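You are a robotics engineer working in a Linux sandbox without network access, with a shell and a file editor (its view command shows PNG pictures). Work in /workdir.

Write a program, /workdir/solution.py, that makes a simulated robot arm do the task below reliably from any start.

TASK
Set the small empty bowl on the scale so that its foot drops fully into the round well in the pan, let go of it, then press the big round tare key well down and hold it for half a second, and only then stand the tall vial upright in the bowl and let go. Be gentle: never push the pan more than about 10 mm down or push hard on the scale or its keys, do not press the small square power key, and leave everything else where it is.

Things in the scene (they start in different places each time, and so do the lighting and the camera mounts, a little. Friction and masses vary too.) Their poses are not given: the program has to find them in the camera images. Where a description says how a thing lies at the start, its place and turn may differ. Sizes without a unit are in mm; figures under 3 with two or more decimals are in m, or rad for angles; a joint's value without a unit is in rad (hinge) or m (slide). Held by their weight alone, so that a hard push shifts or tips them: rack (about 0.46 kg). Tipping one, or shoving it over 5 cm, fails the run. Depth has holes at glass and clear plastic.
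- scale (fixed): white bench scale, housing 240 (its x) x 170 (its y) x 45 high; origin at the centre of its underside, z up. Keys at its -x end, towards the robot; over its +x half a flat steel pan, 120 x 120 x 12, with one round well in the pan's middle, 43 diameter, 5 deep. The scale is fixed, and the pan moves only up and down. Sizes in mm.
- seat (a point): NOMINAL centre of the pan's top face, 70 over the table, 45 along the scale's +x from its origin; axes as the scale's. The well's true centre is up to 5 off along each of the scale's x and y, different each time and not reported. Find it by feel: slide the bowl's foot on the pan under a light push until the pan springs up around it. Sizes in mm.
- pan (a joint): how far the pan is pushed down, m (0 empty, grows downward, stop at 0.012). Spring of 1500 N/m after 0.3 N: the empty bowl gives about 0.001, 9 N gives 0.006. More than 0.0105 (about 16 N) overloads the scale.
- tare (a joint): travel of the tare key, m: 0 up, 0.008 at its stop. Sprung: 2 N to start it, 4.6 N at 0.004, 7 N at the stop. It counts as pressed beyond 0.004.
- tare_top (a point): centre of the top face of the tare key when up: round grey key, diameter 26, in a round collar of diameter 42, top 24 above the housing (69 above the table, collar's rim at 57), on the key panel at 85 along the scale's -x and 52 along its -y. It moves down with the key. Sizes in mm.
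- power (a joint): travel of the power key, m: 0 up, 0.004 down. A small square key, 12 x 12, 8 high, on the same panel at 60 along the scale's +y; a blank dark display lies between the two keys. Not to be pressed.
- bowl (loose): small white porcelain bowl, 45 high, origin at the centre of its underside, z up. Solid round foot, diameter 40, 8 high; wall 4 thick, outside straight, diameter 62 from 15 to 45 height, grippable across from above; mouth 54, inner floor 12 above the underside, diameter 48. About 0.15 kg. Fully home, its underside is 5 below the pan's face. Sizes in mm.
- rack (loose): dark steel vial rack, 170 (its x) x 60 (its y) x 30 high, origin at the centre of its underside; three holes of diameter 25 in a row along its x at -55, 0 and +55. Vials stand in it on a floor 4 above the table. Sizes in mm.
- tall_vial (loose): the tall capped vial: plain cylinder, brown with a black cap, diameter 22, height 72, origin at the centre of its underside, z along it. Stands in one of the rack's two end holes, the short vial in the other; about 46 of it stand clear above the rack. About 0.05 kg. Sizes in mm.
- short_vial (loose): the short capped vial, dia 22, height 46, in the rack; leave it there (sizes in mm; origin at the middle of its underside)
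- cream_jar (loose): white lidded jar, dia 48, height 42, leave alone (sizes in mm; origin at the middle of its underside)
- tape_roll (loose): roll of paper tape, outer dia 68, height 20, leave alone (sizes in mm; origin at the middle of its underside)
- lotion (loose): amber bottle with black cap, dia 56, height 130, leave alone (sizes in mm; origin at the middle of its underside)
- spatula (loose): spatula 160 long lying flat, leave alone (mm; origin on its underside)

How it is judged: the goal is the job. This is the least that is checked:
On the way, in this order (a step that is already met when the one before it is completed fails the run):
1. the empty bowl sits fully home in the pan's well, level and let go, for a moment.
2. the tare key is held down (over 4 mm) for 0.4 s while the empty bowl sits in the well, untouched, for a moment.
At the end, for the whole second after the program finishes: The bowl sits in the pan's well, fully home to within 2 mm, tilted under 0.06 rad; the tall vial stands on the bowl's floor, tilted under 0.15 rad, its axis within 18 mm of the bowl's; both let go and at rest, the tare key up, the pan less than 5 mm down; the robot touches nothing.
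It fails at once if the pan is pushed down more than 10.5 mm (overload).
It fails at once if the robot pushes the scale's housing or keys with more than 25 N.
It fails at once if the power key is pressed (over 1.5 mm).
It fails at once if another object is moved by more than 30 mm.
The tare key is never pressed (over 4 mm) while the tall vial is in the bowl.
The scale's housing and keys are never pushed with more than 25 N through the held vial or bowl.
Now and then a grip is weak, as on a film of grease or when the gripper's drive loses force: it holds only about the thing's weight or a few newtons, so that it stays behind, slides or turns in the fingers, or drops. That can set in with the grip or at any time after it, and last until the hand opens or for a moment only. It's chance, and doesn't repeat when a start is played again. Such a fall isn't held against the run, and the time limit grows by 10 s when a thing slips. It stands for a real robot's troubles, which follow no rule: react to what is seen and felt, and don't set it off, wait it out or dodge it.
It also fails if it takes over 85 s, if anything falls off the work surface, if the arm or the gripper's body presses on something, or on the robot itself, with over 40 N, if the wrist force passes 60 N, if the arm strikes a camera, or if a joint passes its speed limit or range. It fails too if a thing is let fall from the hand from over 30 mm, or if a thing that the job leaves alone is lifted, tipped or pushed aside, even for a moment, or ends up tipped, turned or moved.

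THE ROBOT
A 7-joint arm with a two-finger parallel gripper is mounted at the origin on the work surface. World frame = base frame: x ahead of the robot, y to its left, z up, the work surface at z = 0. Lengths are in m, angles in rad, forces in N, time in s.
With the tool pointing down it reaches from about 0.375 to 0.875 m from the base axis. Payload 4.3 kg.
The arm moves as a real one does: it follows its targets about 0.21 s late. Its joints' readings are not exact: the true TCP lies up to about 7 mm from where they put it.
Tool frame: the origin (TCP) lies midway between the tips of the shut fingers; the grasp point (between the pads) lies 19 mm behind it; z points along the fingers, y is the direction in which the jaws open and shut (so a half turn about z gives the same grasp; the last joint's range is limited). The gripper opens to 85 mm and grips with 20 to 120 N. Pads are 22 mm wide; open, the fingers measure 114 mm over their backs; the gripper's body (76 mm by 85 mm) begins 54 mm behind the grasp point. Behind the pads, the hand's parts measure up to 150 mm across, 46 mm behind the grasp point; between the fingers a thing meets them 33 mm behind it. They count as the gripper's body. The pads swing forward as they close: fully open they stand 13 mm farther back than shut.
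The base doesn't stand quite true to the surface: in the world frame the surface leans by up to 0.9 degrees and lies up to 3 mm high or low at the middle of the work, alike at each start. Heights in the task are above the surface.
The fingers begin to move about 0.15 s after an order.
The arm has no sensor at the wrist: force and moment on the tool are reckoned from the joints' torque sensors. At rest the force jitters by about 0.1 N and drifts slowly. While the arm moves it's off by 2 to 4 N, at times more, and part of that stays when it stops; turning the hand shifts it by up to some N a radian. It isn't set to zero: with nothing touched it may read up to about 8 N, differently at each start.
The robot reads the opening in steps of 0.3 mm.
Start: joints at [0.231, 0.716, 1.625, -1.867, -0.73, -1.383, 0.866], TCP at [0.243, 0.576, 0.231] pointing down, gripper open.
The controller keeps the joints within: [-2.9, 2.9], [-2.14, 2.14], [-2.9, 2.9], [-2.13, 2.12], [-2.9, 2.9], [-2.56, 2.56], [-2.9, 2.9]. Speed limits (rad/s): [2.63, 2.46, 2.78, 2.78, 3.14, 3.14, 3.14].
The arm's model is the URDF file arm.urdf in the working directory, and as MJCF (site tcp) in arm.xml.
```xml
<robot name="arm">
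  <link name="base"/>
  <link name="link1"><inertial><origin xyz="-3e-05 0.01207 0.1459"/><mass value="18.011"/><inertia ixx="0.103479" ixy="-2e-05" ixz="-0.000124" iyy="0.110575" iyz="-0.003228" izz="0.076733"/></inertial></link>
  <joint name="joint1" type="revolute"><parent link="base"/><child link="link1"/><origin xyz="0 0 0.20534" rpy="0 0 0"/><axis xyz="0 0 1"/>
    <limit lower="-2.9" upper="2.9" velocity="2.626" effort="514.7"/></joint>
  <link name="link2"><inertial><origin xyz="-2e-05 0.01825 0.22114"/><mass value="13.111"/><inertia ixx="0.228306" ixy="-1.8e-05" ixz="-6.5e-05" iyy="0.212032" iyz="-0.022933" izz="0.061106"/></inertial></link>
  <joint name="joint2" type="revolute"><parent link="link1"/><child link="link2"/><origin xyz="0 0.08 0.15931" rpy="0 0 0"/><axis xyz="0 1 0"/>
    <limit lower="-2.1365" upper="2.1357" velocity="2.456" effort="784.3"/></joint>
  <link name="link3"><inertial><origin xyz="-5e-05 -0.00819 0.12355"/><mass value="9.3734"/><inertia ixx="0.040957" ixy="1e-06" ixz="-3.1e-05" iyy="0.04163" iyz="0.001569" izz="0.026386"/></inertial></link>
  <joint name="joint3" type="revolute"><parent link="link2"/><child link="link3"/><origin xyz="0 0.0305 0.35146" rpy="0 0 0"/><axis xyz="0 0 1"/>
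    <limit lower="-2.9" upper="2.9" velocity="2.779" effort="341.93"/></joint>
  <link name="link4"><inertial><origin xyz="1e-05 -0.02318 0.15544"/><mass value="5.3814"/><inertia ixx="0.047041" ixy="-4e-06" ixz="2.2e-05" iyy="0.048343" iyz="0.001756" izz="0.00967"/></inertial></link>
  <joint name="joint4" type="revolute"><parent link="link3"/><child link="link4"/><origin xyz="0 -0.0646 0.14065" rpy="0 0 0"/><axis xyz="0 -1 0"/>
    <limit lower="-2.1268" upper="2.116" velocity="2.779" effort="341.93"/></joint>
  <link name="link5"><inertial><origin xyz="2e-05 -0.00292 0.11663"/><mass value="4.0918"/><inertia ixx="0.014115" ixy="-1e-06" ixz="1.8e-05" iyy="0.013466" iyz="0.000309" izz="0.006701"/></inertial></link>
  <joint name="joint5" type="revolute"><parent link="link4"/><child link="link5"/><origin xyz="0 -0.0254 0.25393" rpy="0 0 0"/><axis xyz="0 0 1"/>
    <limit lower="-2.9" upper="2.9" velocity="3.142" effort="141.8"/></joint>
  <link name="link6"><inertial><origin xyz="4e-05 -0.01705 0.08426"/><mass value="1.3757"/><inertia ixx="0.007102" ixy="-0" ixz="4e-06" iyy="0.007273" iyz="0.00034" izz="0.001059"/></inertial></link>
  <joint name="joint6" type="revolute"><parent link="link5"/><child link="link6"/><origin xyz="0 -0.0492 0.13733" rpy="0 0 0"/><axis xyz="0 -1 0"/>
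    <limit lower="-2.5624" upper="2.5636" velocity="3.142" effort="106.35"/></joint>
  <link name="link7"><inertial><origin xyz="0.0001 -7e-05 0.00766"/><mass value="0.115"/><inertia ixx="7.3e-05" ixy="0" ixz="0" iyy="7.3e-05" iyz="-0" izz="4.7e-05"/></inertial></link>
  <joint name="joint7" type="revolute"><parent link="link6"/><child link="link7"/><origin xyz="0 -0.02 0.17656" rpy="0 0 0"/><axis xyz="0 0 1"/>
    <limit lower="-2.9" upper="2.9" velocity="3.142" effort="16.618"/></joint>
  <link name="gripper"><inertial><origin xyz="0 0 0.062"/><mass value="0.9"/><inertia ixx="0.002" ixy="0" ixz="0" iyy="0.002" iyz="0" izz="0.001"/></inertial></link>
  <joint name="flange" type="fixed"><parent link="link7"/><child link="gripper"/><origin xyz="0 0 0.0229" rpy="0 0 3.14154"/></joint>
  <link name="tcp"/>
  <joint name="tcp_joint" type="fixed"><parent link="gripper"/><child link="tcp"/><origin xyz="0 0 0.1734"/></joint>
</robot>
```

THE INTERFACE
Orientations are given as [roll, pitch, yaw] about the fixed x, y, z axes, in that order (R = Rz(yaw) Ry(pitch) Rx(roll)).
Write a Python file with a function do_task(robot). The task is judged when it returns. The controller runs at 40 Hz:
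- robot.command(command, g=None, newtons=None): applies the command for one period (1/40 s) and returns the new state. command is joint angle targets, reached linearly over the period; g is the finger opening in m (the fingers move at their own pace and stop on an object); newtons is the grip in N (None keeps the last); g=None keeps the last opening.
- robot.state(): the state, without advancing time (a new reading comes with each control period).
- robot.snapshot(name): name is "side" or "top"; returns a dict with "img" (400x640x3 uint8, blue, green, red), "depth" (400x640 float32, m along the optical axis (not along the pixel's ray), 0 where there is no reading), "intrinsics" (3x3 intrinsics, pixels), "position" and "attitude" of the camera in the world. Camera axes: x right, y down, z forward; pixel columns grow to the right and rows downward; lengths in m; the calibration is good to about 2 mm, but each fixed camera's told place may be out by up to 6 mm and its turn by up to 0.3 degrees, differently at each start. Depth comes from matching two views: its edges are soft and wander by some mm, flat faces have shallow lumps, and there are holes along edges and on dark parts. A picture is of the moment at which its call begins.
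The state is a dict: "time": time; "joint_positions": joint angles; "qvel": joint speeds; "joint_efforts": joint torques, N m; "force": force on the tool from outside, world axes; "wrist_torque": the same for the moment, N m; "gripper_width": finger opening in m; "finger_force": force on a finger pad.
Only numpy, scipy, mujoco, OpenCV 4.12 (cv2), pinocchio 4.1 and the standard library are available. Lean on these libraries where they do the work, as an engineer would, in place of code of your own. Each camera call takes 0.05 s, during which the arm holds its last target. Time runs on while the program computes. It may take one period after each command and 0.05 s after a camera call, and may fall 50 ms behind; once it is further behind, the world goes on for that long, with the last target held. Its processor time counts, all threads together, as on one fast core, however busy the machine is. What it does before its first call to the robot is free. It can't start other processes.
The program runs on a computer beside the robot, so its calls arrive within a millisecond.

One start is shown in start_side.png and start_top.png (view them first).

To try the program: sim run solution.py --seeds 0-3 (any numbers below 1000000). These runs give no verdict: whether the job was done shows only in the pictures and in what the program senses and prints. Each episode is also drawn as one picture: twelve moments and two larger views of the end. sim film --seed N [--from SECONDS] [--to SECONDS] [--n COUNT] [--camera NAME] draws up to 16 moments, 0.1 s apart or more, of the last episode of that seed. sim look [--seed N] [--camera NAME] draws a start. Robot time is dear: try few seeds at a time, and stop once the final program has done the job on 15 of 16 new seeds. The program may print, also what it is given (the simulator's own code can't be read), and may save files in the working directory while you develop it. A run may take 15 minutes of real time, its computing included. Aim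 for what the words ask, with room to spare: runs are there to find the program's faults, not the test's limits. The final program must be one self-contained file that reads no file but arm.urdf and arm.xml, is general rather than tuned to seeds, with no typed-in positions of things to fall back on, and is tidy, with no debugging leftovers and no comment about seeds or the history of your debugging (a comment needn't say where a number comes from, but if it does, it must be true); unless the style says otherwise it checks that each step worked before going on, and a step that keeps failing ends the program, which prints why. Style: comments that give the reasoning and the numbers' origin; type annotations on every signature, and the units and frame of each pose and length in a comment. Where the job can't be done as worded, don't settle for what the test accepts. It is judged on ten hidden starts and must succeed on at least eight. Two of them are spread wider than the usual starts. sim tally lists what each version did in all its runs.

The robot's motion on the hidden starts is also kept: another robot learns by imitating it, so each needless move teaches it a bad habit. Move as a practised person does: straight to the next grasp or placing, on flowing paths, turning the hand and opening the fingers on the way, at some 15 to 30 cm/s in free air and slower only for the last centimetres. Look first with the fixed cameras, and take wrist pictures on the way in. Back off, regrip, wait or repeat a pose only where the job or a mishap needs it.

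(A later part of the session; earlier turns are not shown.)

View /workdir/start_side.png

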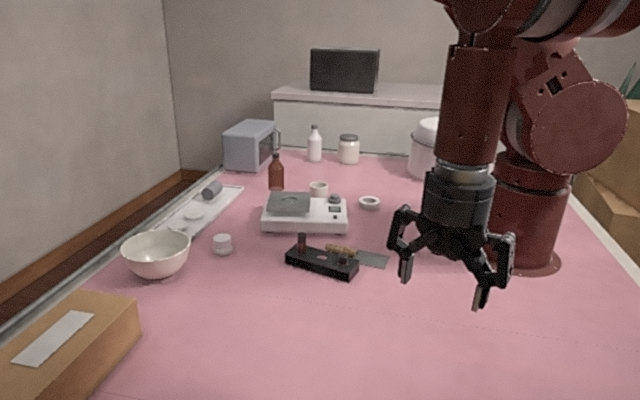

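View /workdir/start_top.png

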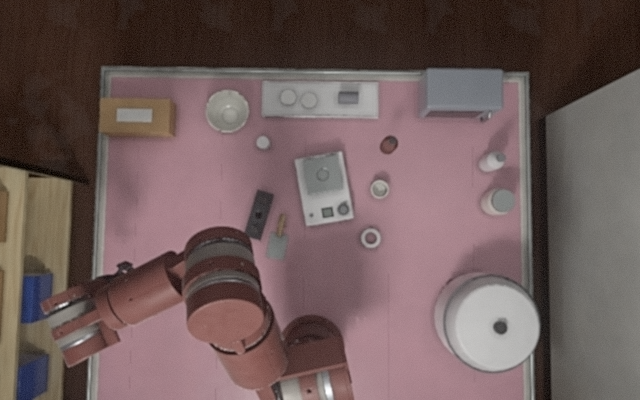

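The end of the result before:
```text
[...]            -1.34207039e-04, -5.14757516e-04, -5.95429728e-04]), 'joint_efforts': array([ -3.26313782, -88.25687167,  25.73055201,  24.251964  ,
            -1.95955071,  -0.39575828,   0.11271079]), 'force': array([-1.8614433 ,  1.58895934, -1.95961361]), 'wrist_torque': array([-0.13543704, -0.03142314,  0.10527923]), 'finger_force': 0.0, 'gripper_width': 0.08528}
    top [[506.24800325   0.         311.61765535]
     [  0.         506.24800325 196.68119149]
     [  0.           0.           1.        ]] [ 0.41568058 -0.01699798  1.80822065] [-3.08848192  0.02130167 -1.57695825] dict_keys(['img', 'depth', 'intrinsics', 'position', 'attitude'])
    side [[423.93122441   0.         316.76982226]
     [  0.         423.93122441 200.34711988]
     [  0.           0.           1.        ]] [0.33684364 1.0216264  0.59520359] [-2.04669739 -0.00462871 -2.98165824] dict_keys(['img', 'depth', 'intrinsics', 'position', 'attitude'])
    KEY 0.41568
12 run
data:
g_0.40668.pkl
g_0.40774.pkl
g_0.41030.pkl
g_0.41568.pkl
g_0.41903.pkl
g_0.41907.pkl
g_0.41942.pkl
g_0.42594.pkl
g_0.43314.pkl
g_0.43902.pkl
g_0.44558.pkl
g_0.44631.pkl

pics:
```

```bash
cd /workdir; i=0; for k in 0.42594 0.40774 0.41907 0.43314 0.41030 0.41942 0.44631 0.40668 0.43902 0.41903 0.44558 0.41568; do mv data/g_$k.pkl data/s$i.pkl; i=$((i+1)); done
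cat > dev/v1.py <<'E'
import pickle,numpy as np,cv2
D=[pickle.load(open(f'data/s{i}.pkl','rb')) for i in range(12)]
t=[cv2.resize(d['top0']['img'][90:310,190:450],None,fx=1.8,fy=1.8,interpolation=cv2.INTER_CUBIC) for d in D]
cv2.imwrite('pics/tops.png',np.vstack([np.hstack(t[i:i+4]) for i in (0,4,8)]))
t=[cv2.resize(d['side0']['img'][130:330,170:470],None,fx=1.6,fy=1.6,interpolation=cv2.INTER_CUBIC) for d in D]
cv2.imwrite('pics/sides.png',np.vstack([np.hstack(t[i:i+4]) for i in (0,4,8)]))
E
python dev/v1.py
```

View /workdir/pics/tops.png

View /workdir/pics/sides.png

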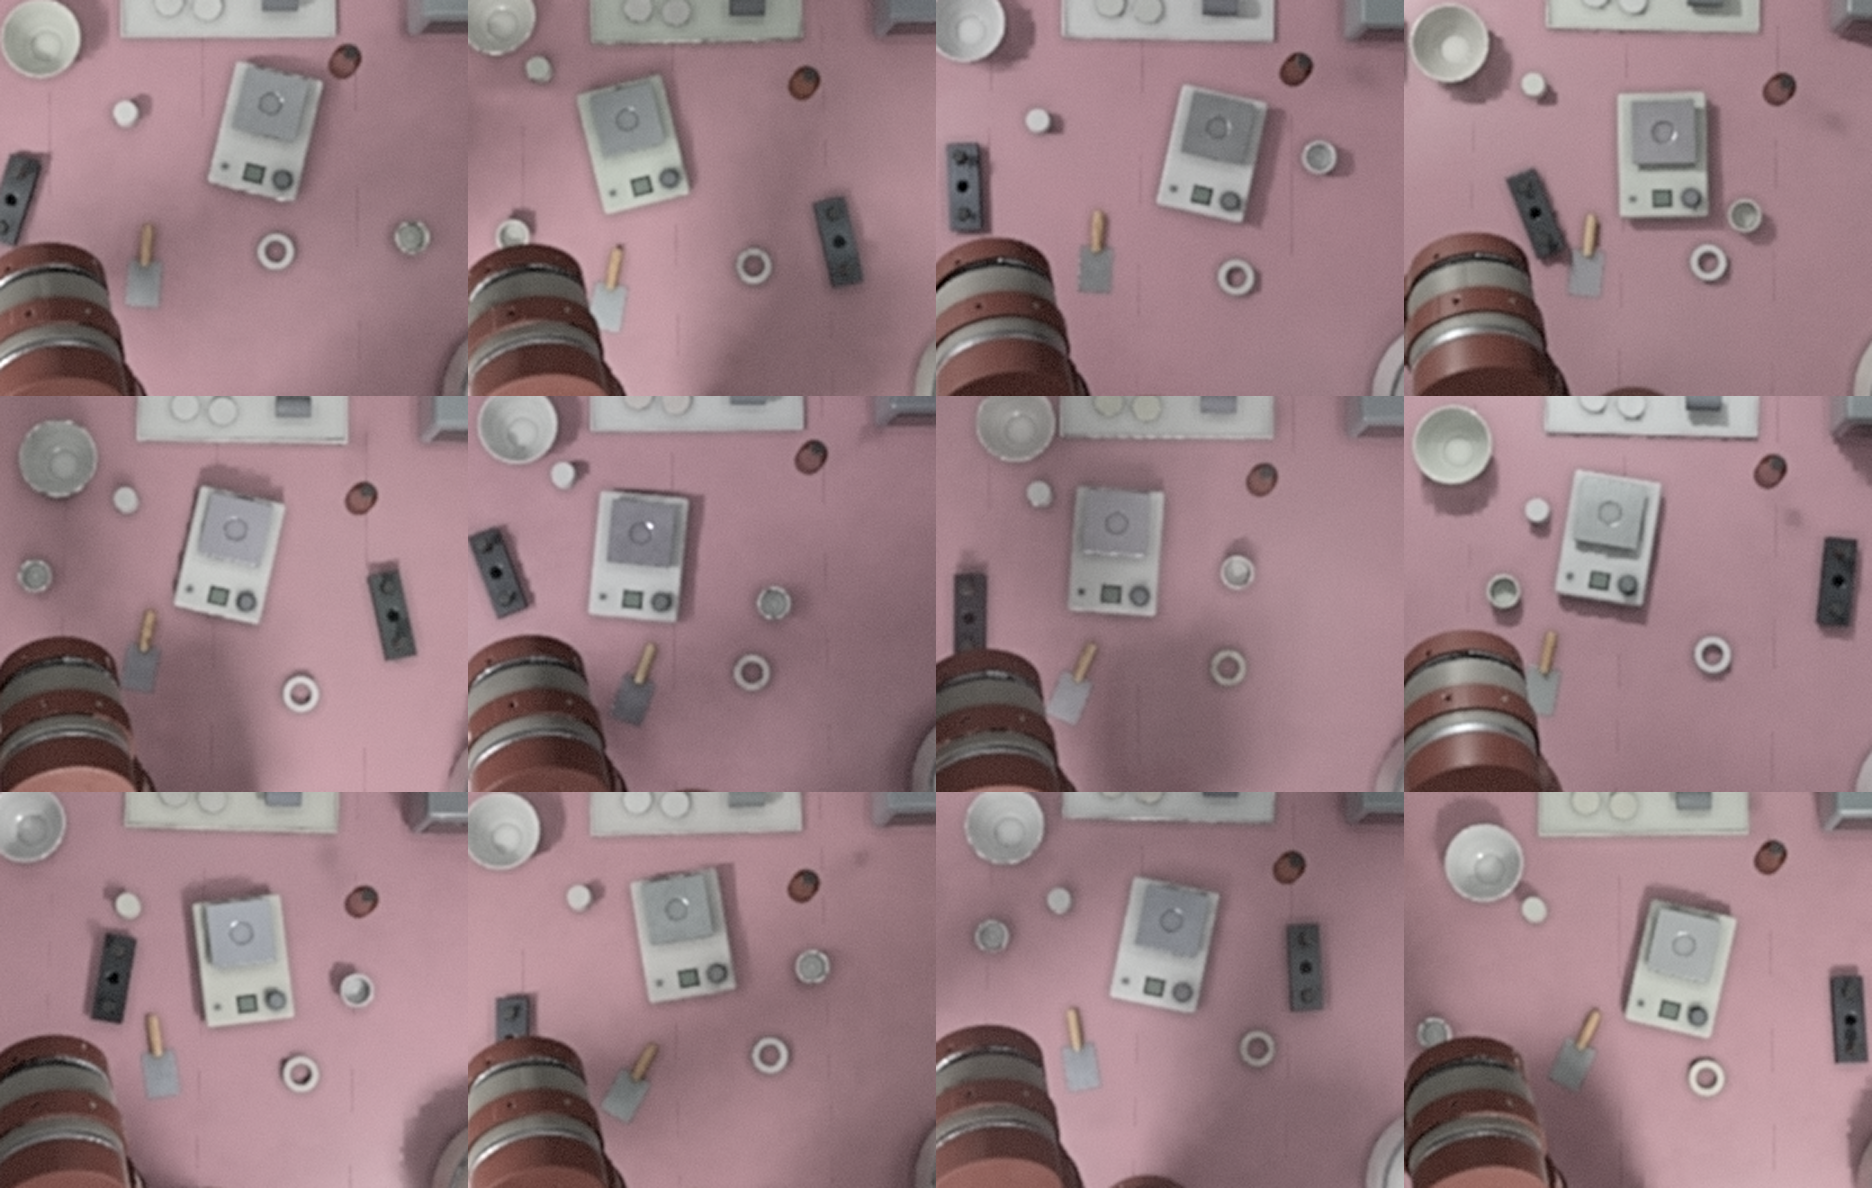

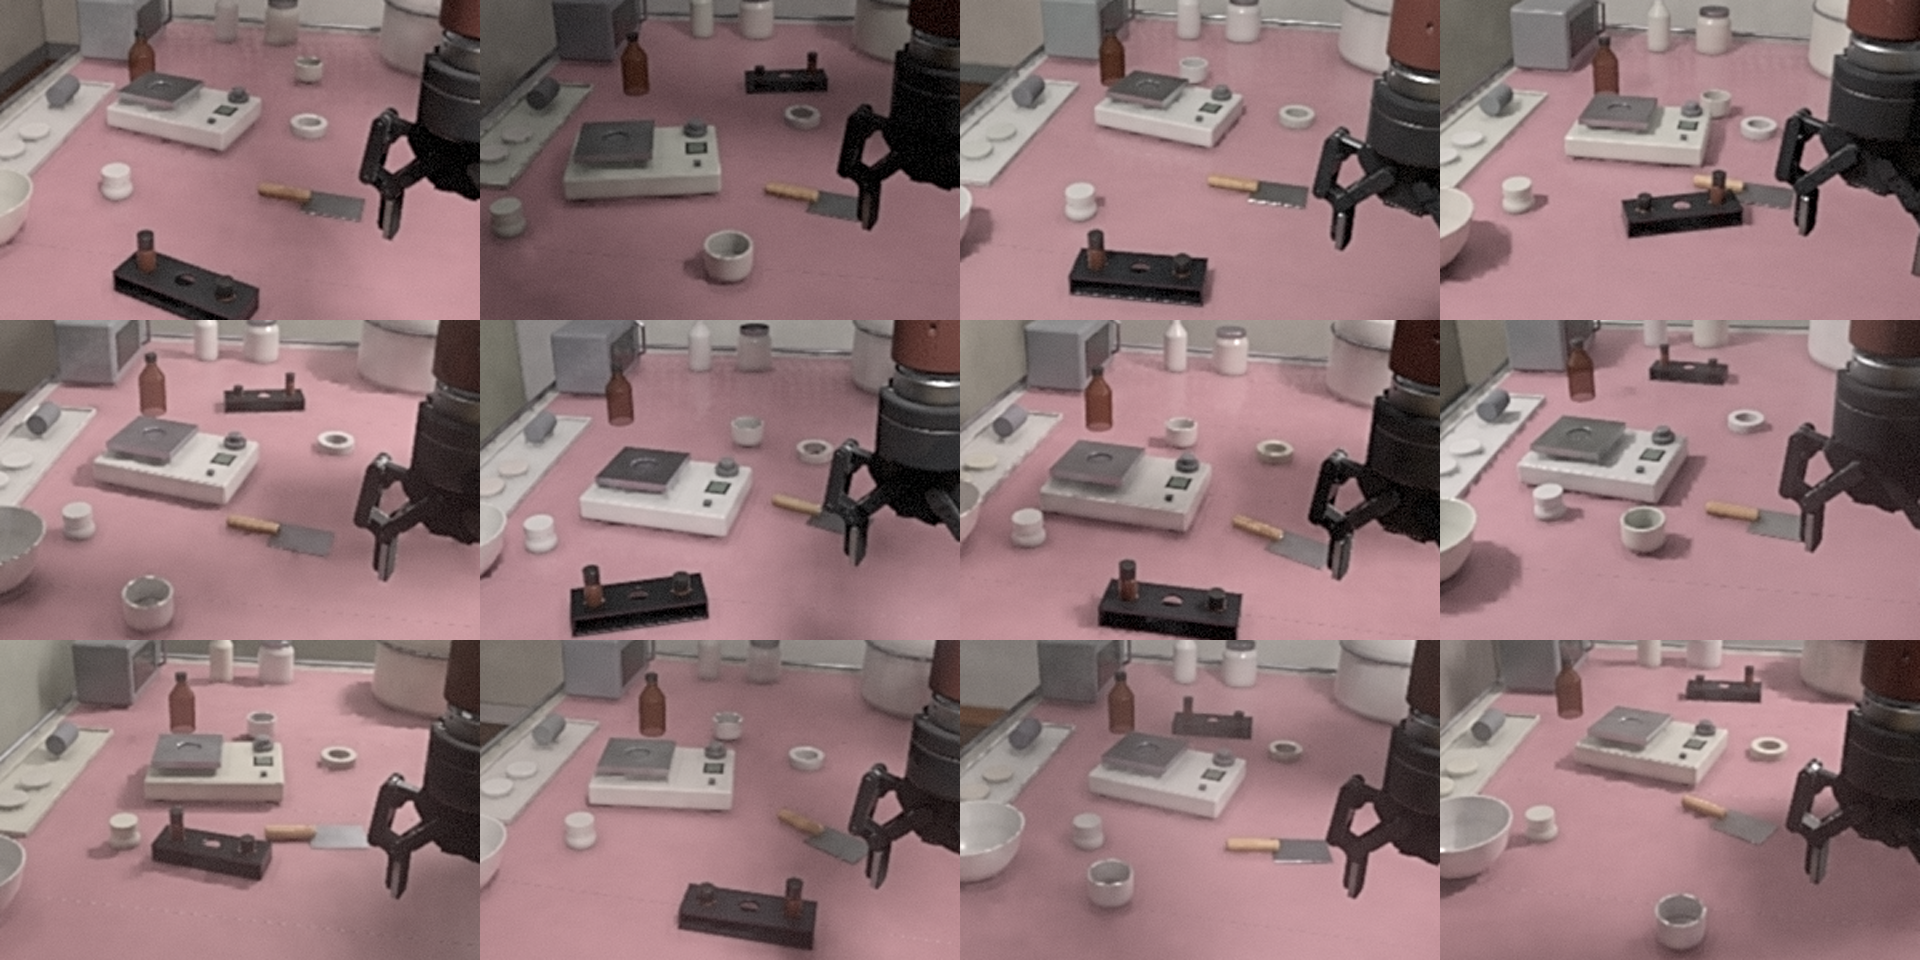

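```bash
cd /workdir; cat > dev/common.py <<'E'
import pickle,numpy as np,cv2
from scipy.spatial.transform import Rotation as Rot
def load(i): return pickle.load(open(f'/workdir/data/s{i}.pkl','rb'))
def cloud(s):
    K=s['intrinsics'];d=s['depth'];v,u=np.mgrid[:400,:640]
    P=np.stack([(u-K[0,2])/K[0,0]*d,(v-K[1,2])/K[1,1]*d,d],-1)
    return P@Rot.from_euler('xyz',s['attitude']).as_matrix().T+s['position']
def hm(s,lo=-0.01,hi=0.09):
    z=cloud(s)[...,2]; im=cv2.applyColorMap(np.clip((z-lo)/(hi-lo)*255,0,255).astype(np.uint8),cv2.COLORMAP_TURBO); im[s['depth']==0]=0; return im
E
cat > dev/v2.py <<'E'
from common import *
rows=[]
for i in (0,1,4):
    d=load(i)
    a=[cv2.resize(x[90:310,170:470],None,fx=2,fy=2,interpolation=cv2.INTER_NEAREST) for x in (hm(d['top0']),hm(d['top1']))]
    a.append(cv2.resize(hm(d['side0'])[130:350,170:470],None,fx=2,fy=2,interpolation=cv2.INTER_NEAREST))
    rows.append(np.hstack(a))
cv2.imwrite('pics/d.png',np.vstack(rows))
E
python dev/v2.py
```

View /workdir/pics/d.png

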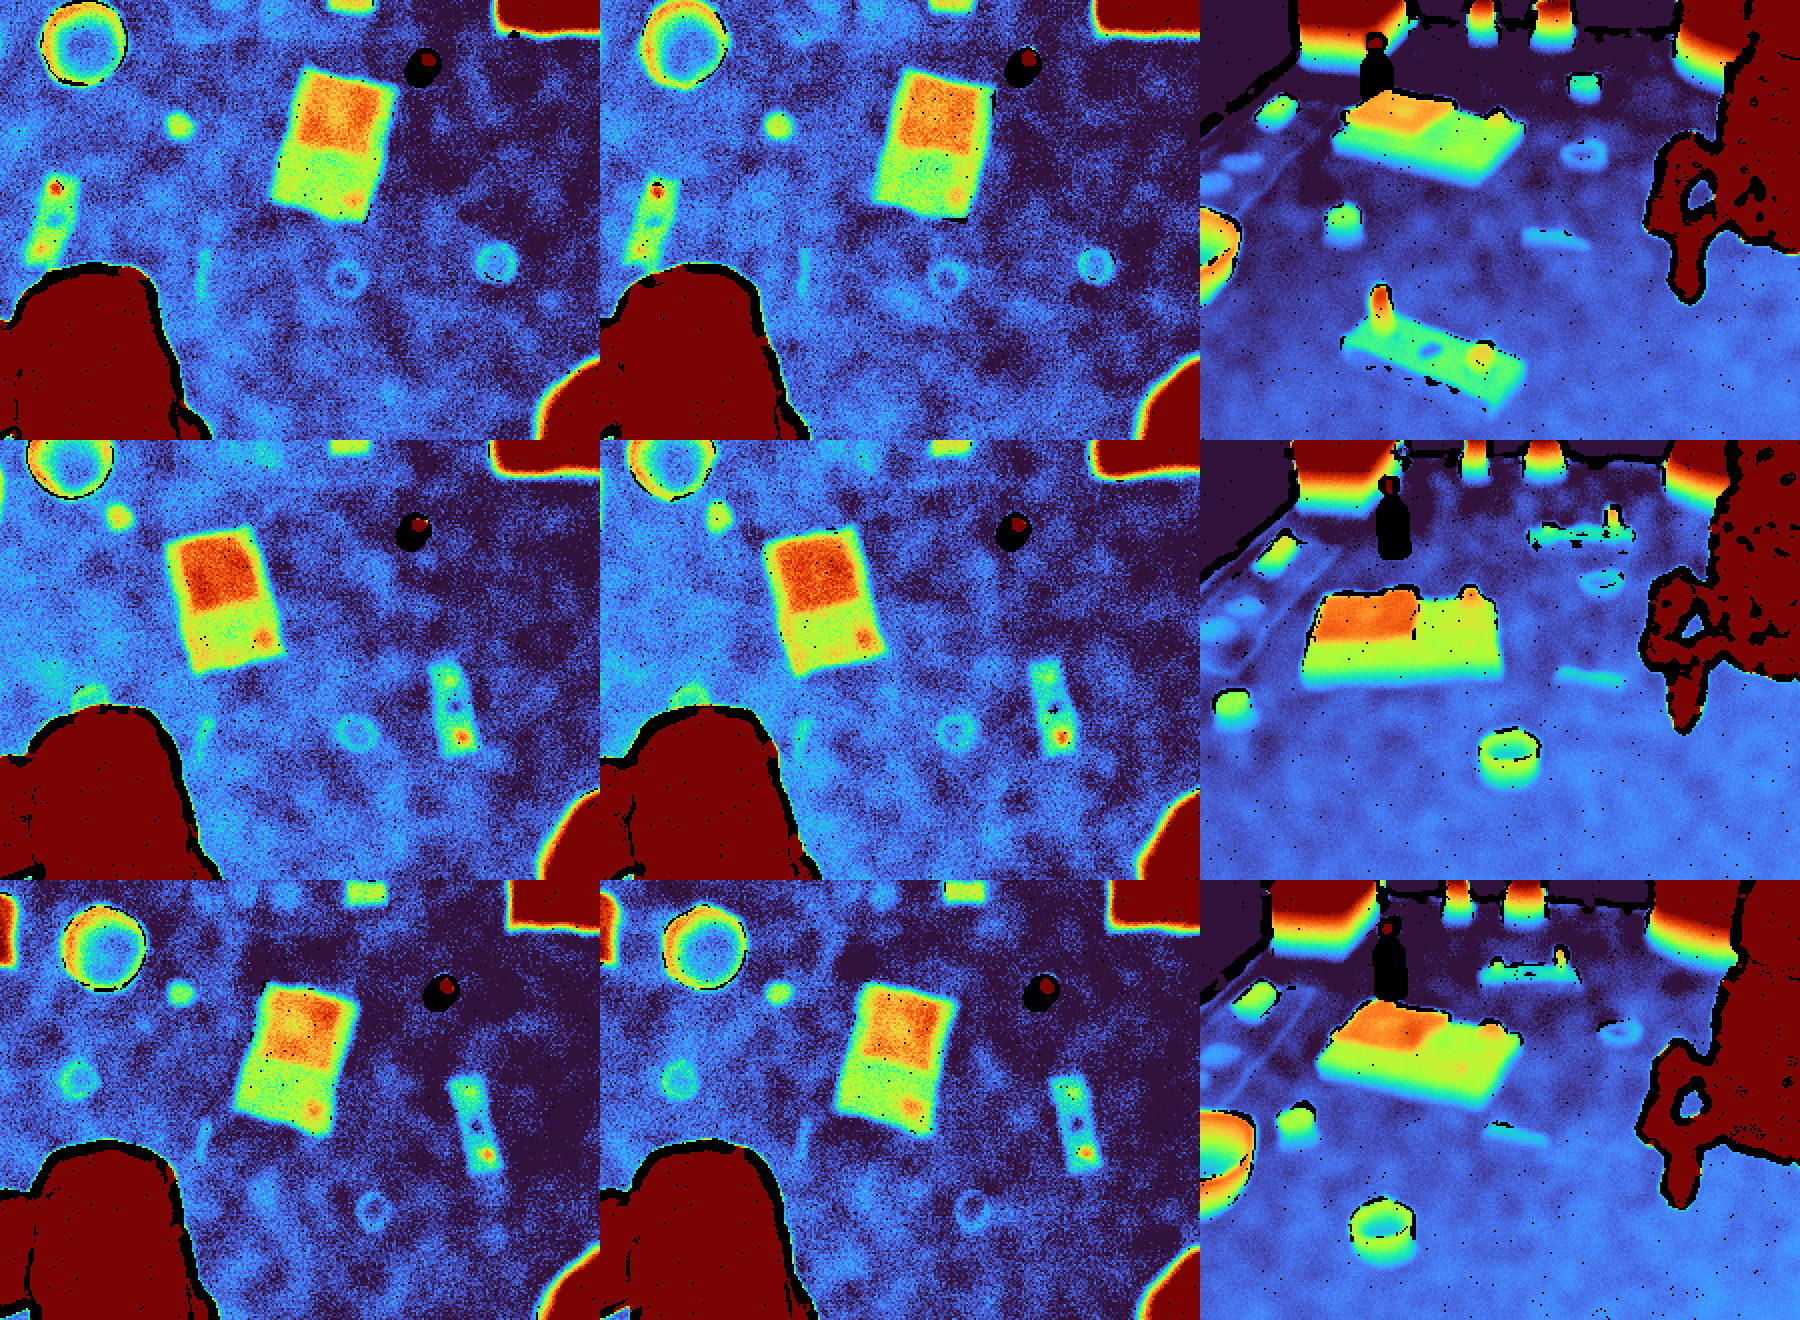

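```bash
cd /workdir; cat > dev/v3.py <<'E'
from common import *
def z(i,c,x,y,w=100,h=75,f=6):
    im=load(i)[c+'0']['img']; return cv2.resize(im[y:y+h,x:x+w],None,fx=f,fy=f,interpolation=cv2.INTER_CUBIC)
a=[z(5,'side',235,195),z(5,'side',215,262),z(1,'side',275,255)]
b=[z(5,'top',235,140),z(3,'top',300,150),z(4,'side',295,135)]
c=[z(5,'side',370,215),z(5,'side',440,245),z(3,'side',275,160)]
cv2.imwrite('pics/d.png',np.vstack([np.hstack(r) for r in (a,b,c)]))
for i in range(12):
    d=load(i); o=[]
    for c in('top','side'):
        P=cloud(d[c+'0']); m=(d[c+'0']['depth']>0)&(P[...,0]>.25)&(P[...,0]<.8)&(abs(P[...,1])<.5)&(abs(P[...,2])<.02)
        p=P[m]; A=np.c_[p[:,0]-.55,p[:,1],np.ones(len(p))]; k=np.ones(len(p),bool)
        for _ in range(4):
            w=np.linalg.lstsq(A[k],p[k,2],rcond=None)[0]; r=p[:,2]-A@w; k=abs(r)<2.5*r[k].std()
        o.append((w*1000).round(1).tolist()+[round(float(r[k].std()*1000),1)])
    print(i,o)
E
python dev/v3.py
```

View /workdir/pics/d.png

```text
0 [[-10.1, 13.8, -1.2, 5.4], [-13.3, 14.5, -5.9, 1.8]]
1 [[-11.9, 17.8, 0.4, 5.5], [-10.7, 9.1, -1.0, 1.9]]
2 [[-9.0, 13.8, 3.6, 5.4], [-4.6, 14.9, -2.9, 1.9]]
3 [[-8.5, 8.3, 12.4, 4.3], [-9.4, 6.2, 6.8, 1.8]]
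4 [[-10.4, 14.6, -4.7, 5.6], [-13.0, 14.1, -2.5, 1.9]]
5 [[-12.1, 12.3, -5.8, 5.3], [-9.2, 15.3, 0.2, 1.9]]
6 [[-7.0, 10.2, 3.2, 5.3], [-6.4, 12.1, 1.1, 1.8]]
7 [[-6.2, 12.2, -0.3, 5.5], [-9.4, 12.7, -1.3, 1.8]]
8 [[-9.4, 10.1, 3.7, 5.4], [-10.4, 9.1, 3.1, 1.9]]
9 [[-7.9, 12.2, -3.0, 5.5], [-13.0, 17.2, -11.6, 2.0]]
10 [[-7.8, 15.5, 2.0, 5.6], [-10.8, 15.1, -7.4, 2.0]]
11 [[-11.1, 9.1, 8.1, 5.2], [-9.1, 14.4, 2.7, 1.9]]
```

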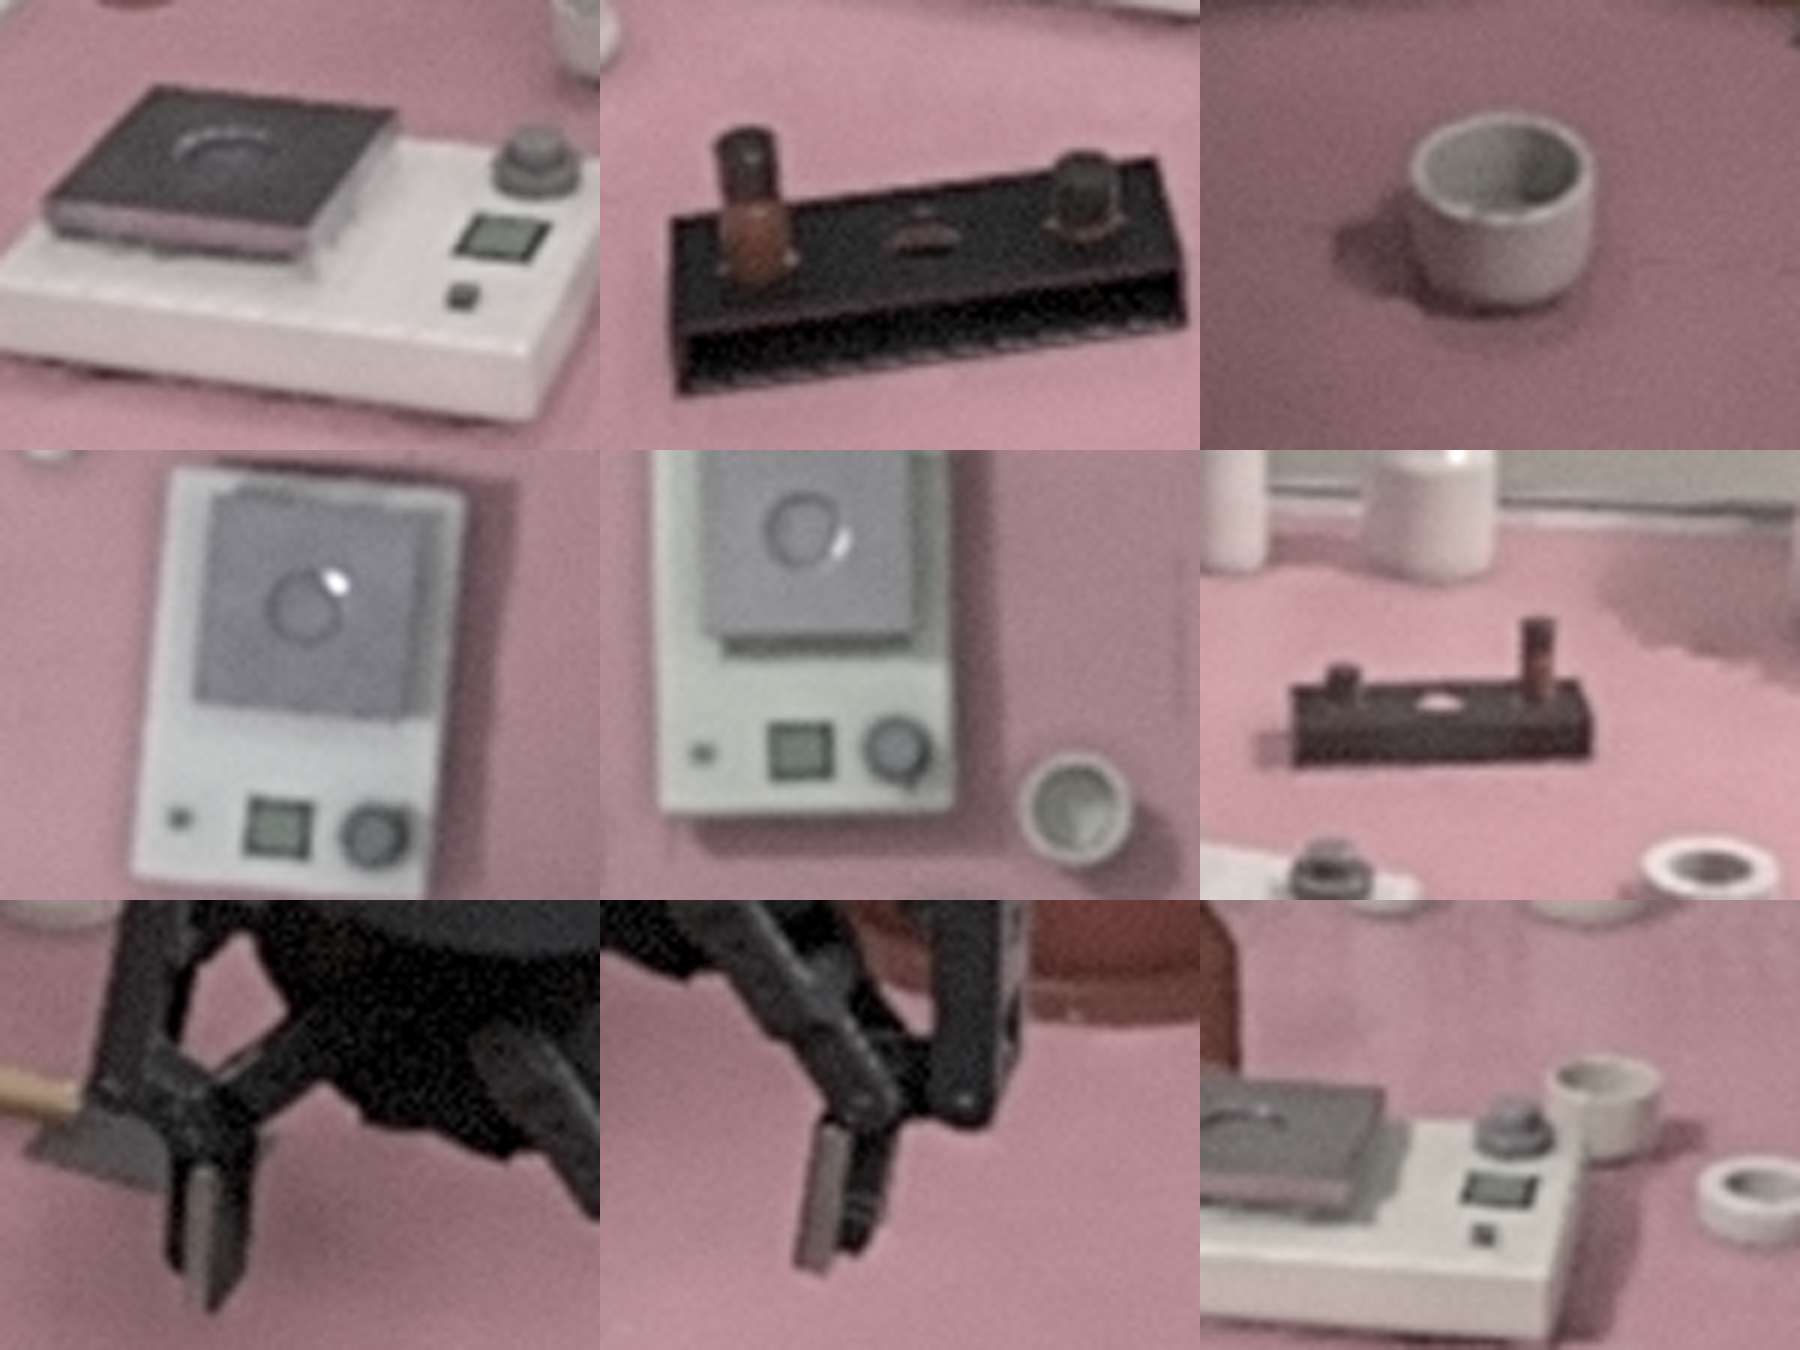

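```bash
cd /workdir; cat > dev/v4.py <<'E'
from common import *
T=[];S=[]
for i in range(12):
    d=load(i)
    for c,L in(('top',T),('side',S)):
        P=cloud(d[c+'0']); m=(d[c+'0']['depth']>0)&(P[...,0]>.5)&(P[...,0]<.8)&(abs(P[...,1])<.2)&(abs(P[...,2]-.07)<.012)
        m=cv2.erode(m.astype(np.uint8),np.ones((3,3)));n,l,st,ce=cv2.connectedComponentsWithStats(m);k=1+st[1:,4].argmax();x,y=ce[k].astype(int)
        im=d[c+'0']['img'][y-15:y+15,x-15:x+15].astype(float); im=np.clip((im-np.median(im))*3+128,0,255).astype(np.uint8)
        L.append(cv2.resize(im,None,fx=10,fy=10,interpolation=cv2.INTER_CUBIC))
cv2.imwrite('pics/d.png',np.vstack([np.hstack(r) for r in (T[:6],T[6:],S[:6],S[6:])]))
import mujoco
m=mujoco.MjModel.from_xml_path('arm.xml');D=mujoco.MjData(m);D.qpos[:]=d['s']['joint_positions'];mujoco.mj_forward(m,D);print(D.site_xpos,D.site_xmat.reshape(3,3),D.xpos)
E
python dev/v4.py
```

View /workdir/pics/d.png

```text
[[0.24262269 0.57575047 0.23090314]] [[ 3.88278310e-01  9.21541997e-01 -5.49285920e-04]
 [ 9.21541880e-01 -3.88278588e-01 -5.49525417e-04]
 [-7.19686712e-04 -2.92821179e-04 -9.99999698e-01]] [[ 0.          0.          0.        ]
 [ 0.          0.          0.20534   ]
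 [-0.01828658  0.07788197  0.36465   ]
 [ 0.19937904  0.16031903  0.62975411]
 [ 0.33585571  0.19591302  0.69349396]
 [ 0.24180763  0.4243391   0.62944639]
 [ 0.22496979  0.56694968  0.60377779]
 [ 0.24273051  0.57585835  0.42720308]
 [ 0.24271793  0.57584576  0.40430309]]
```

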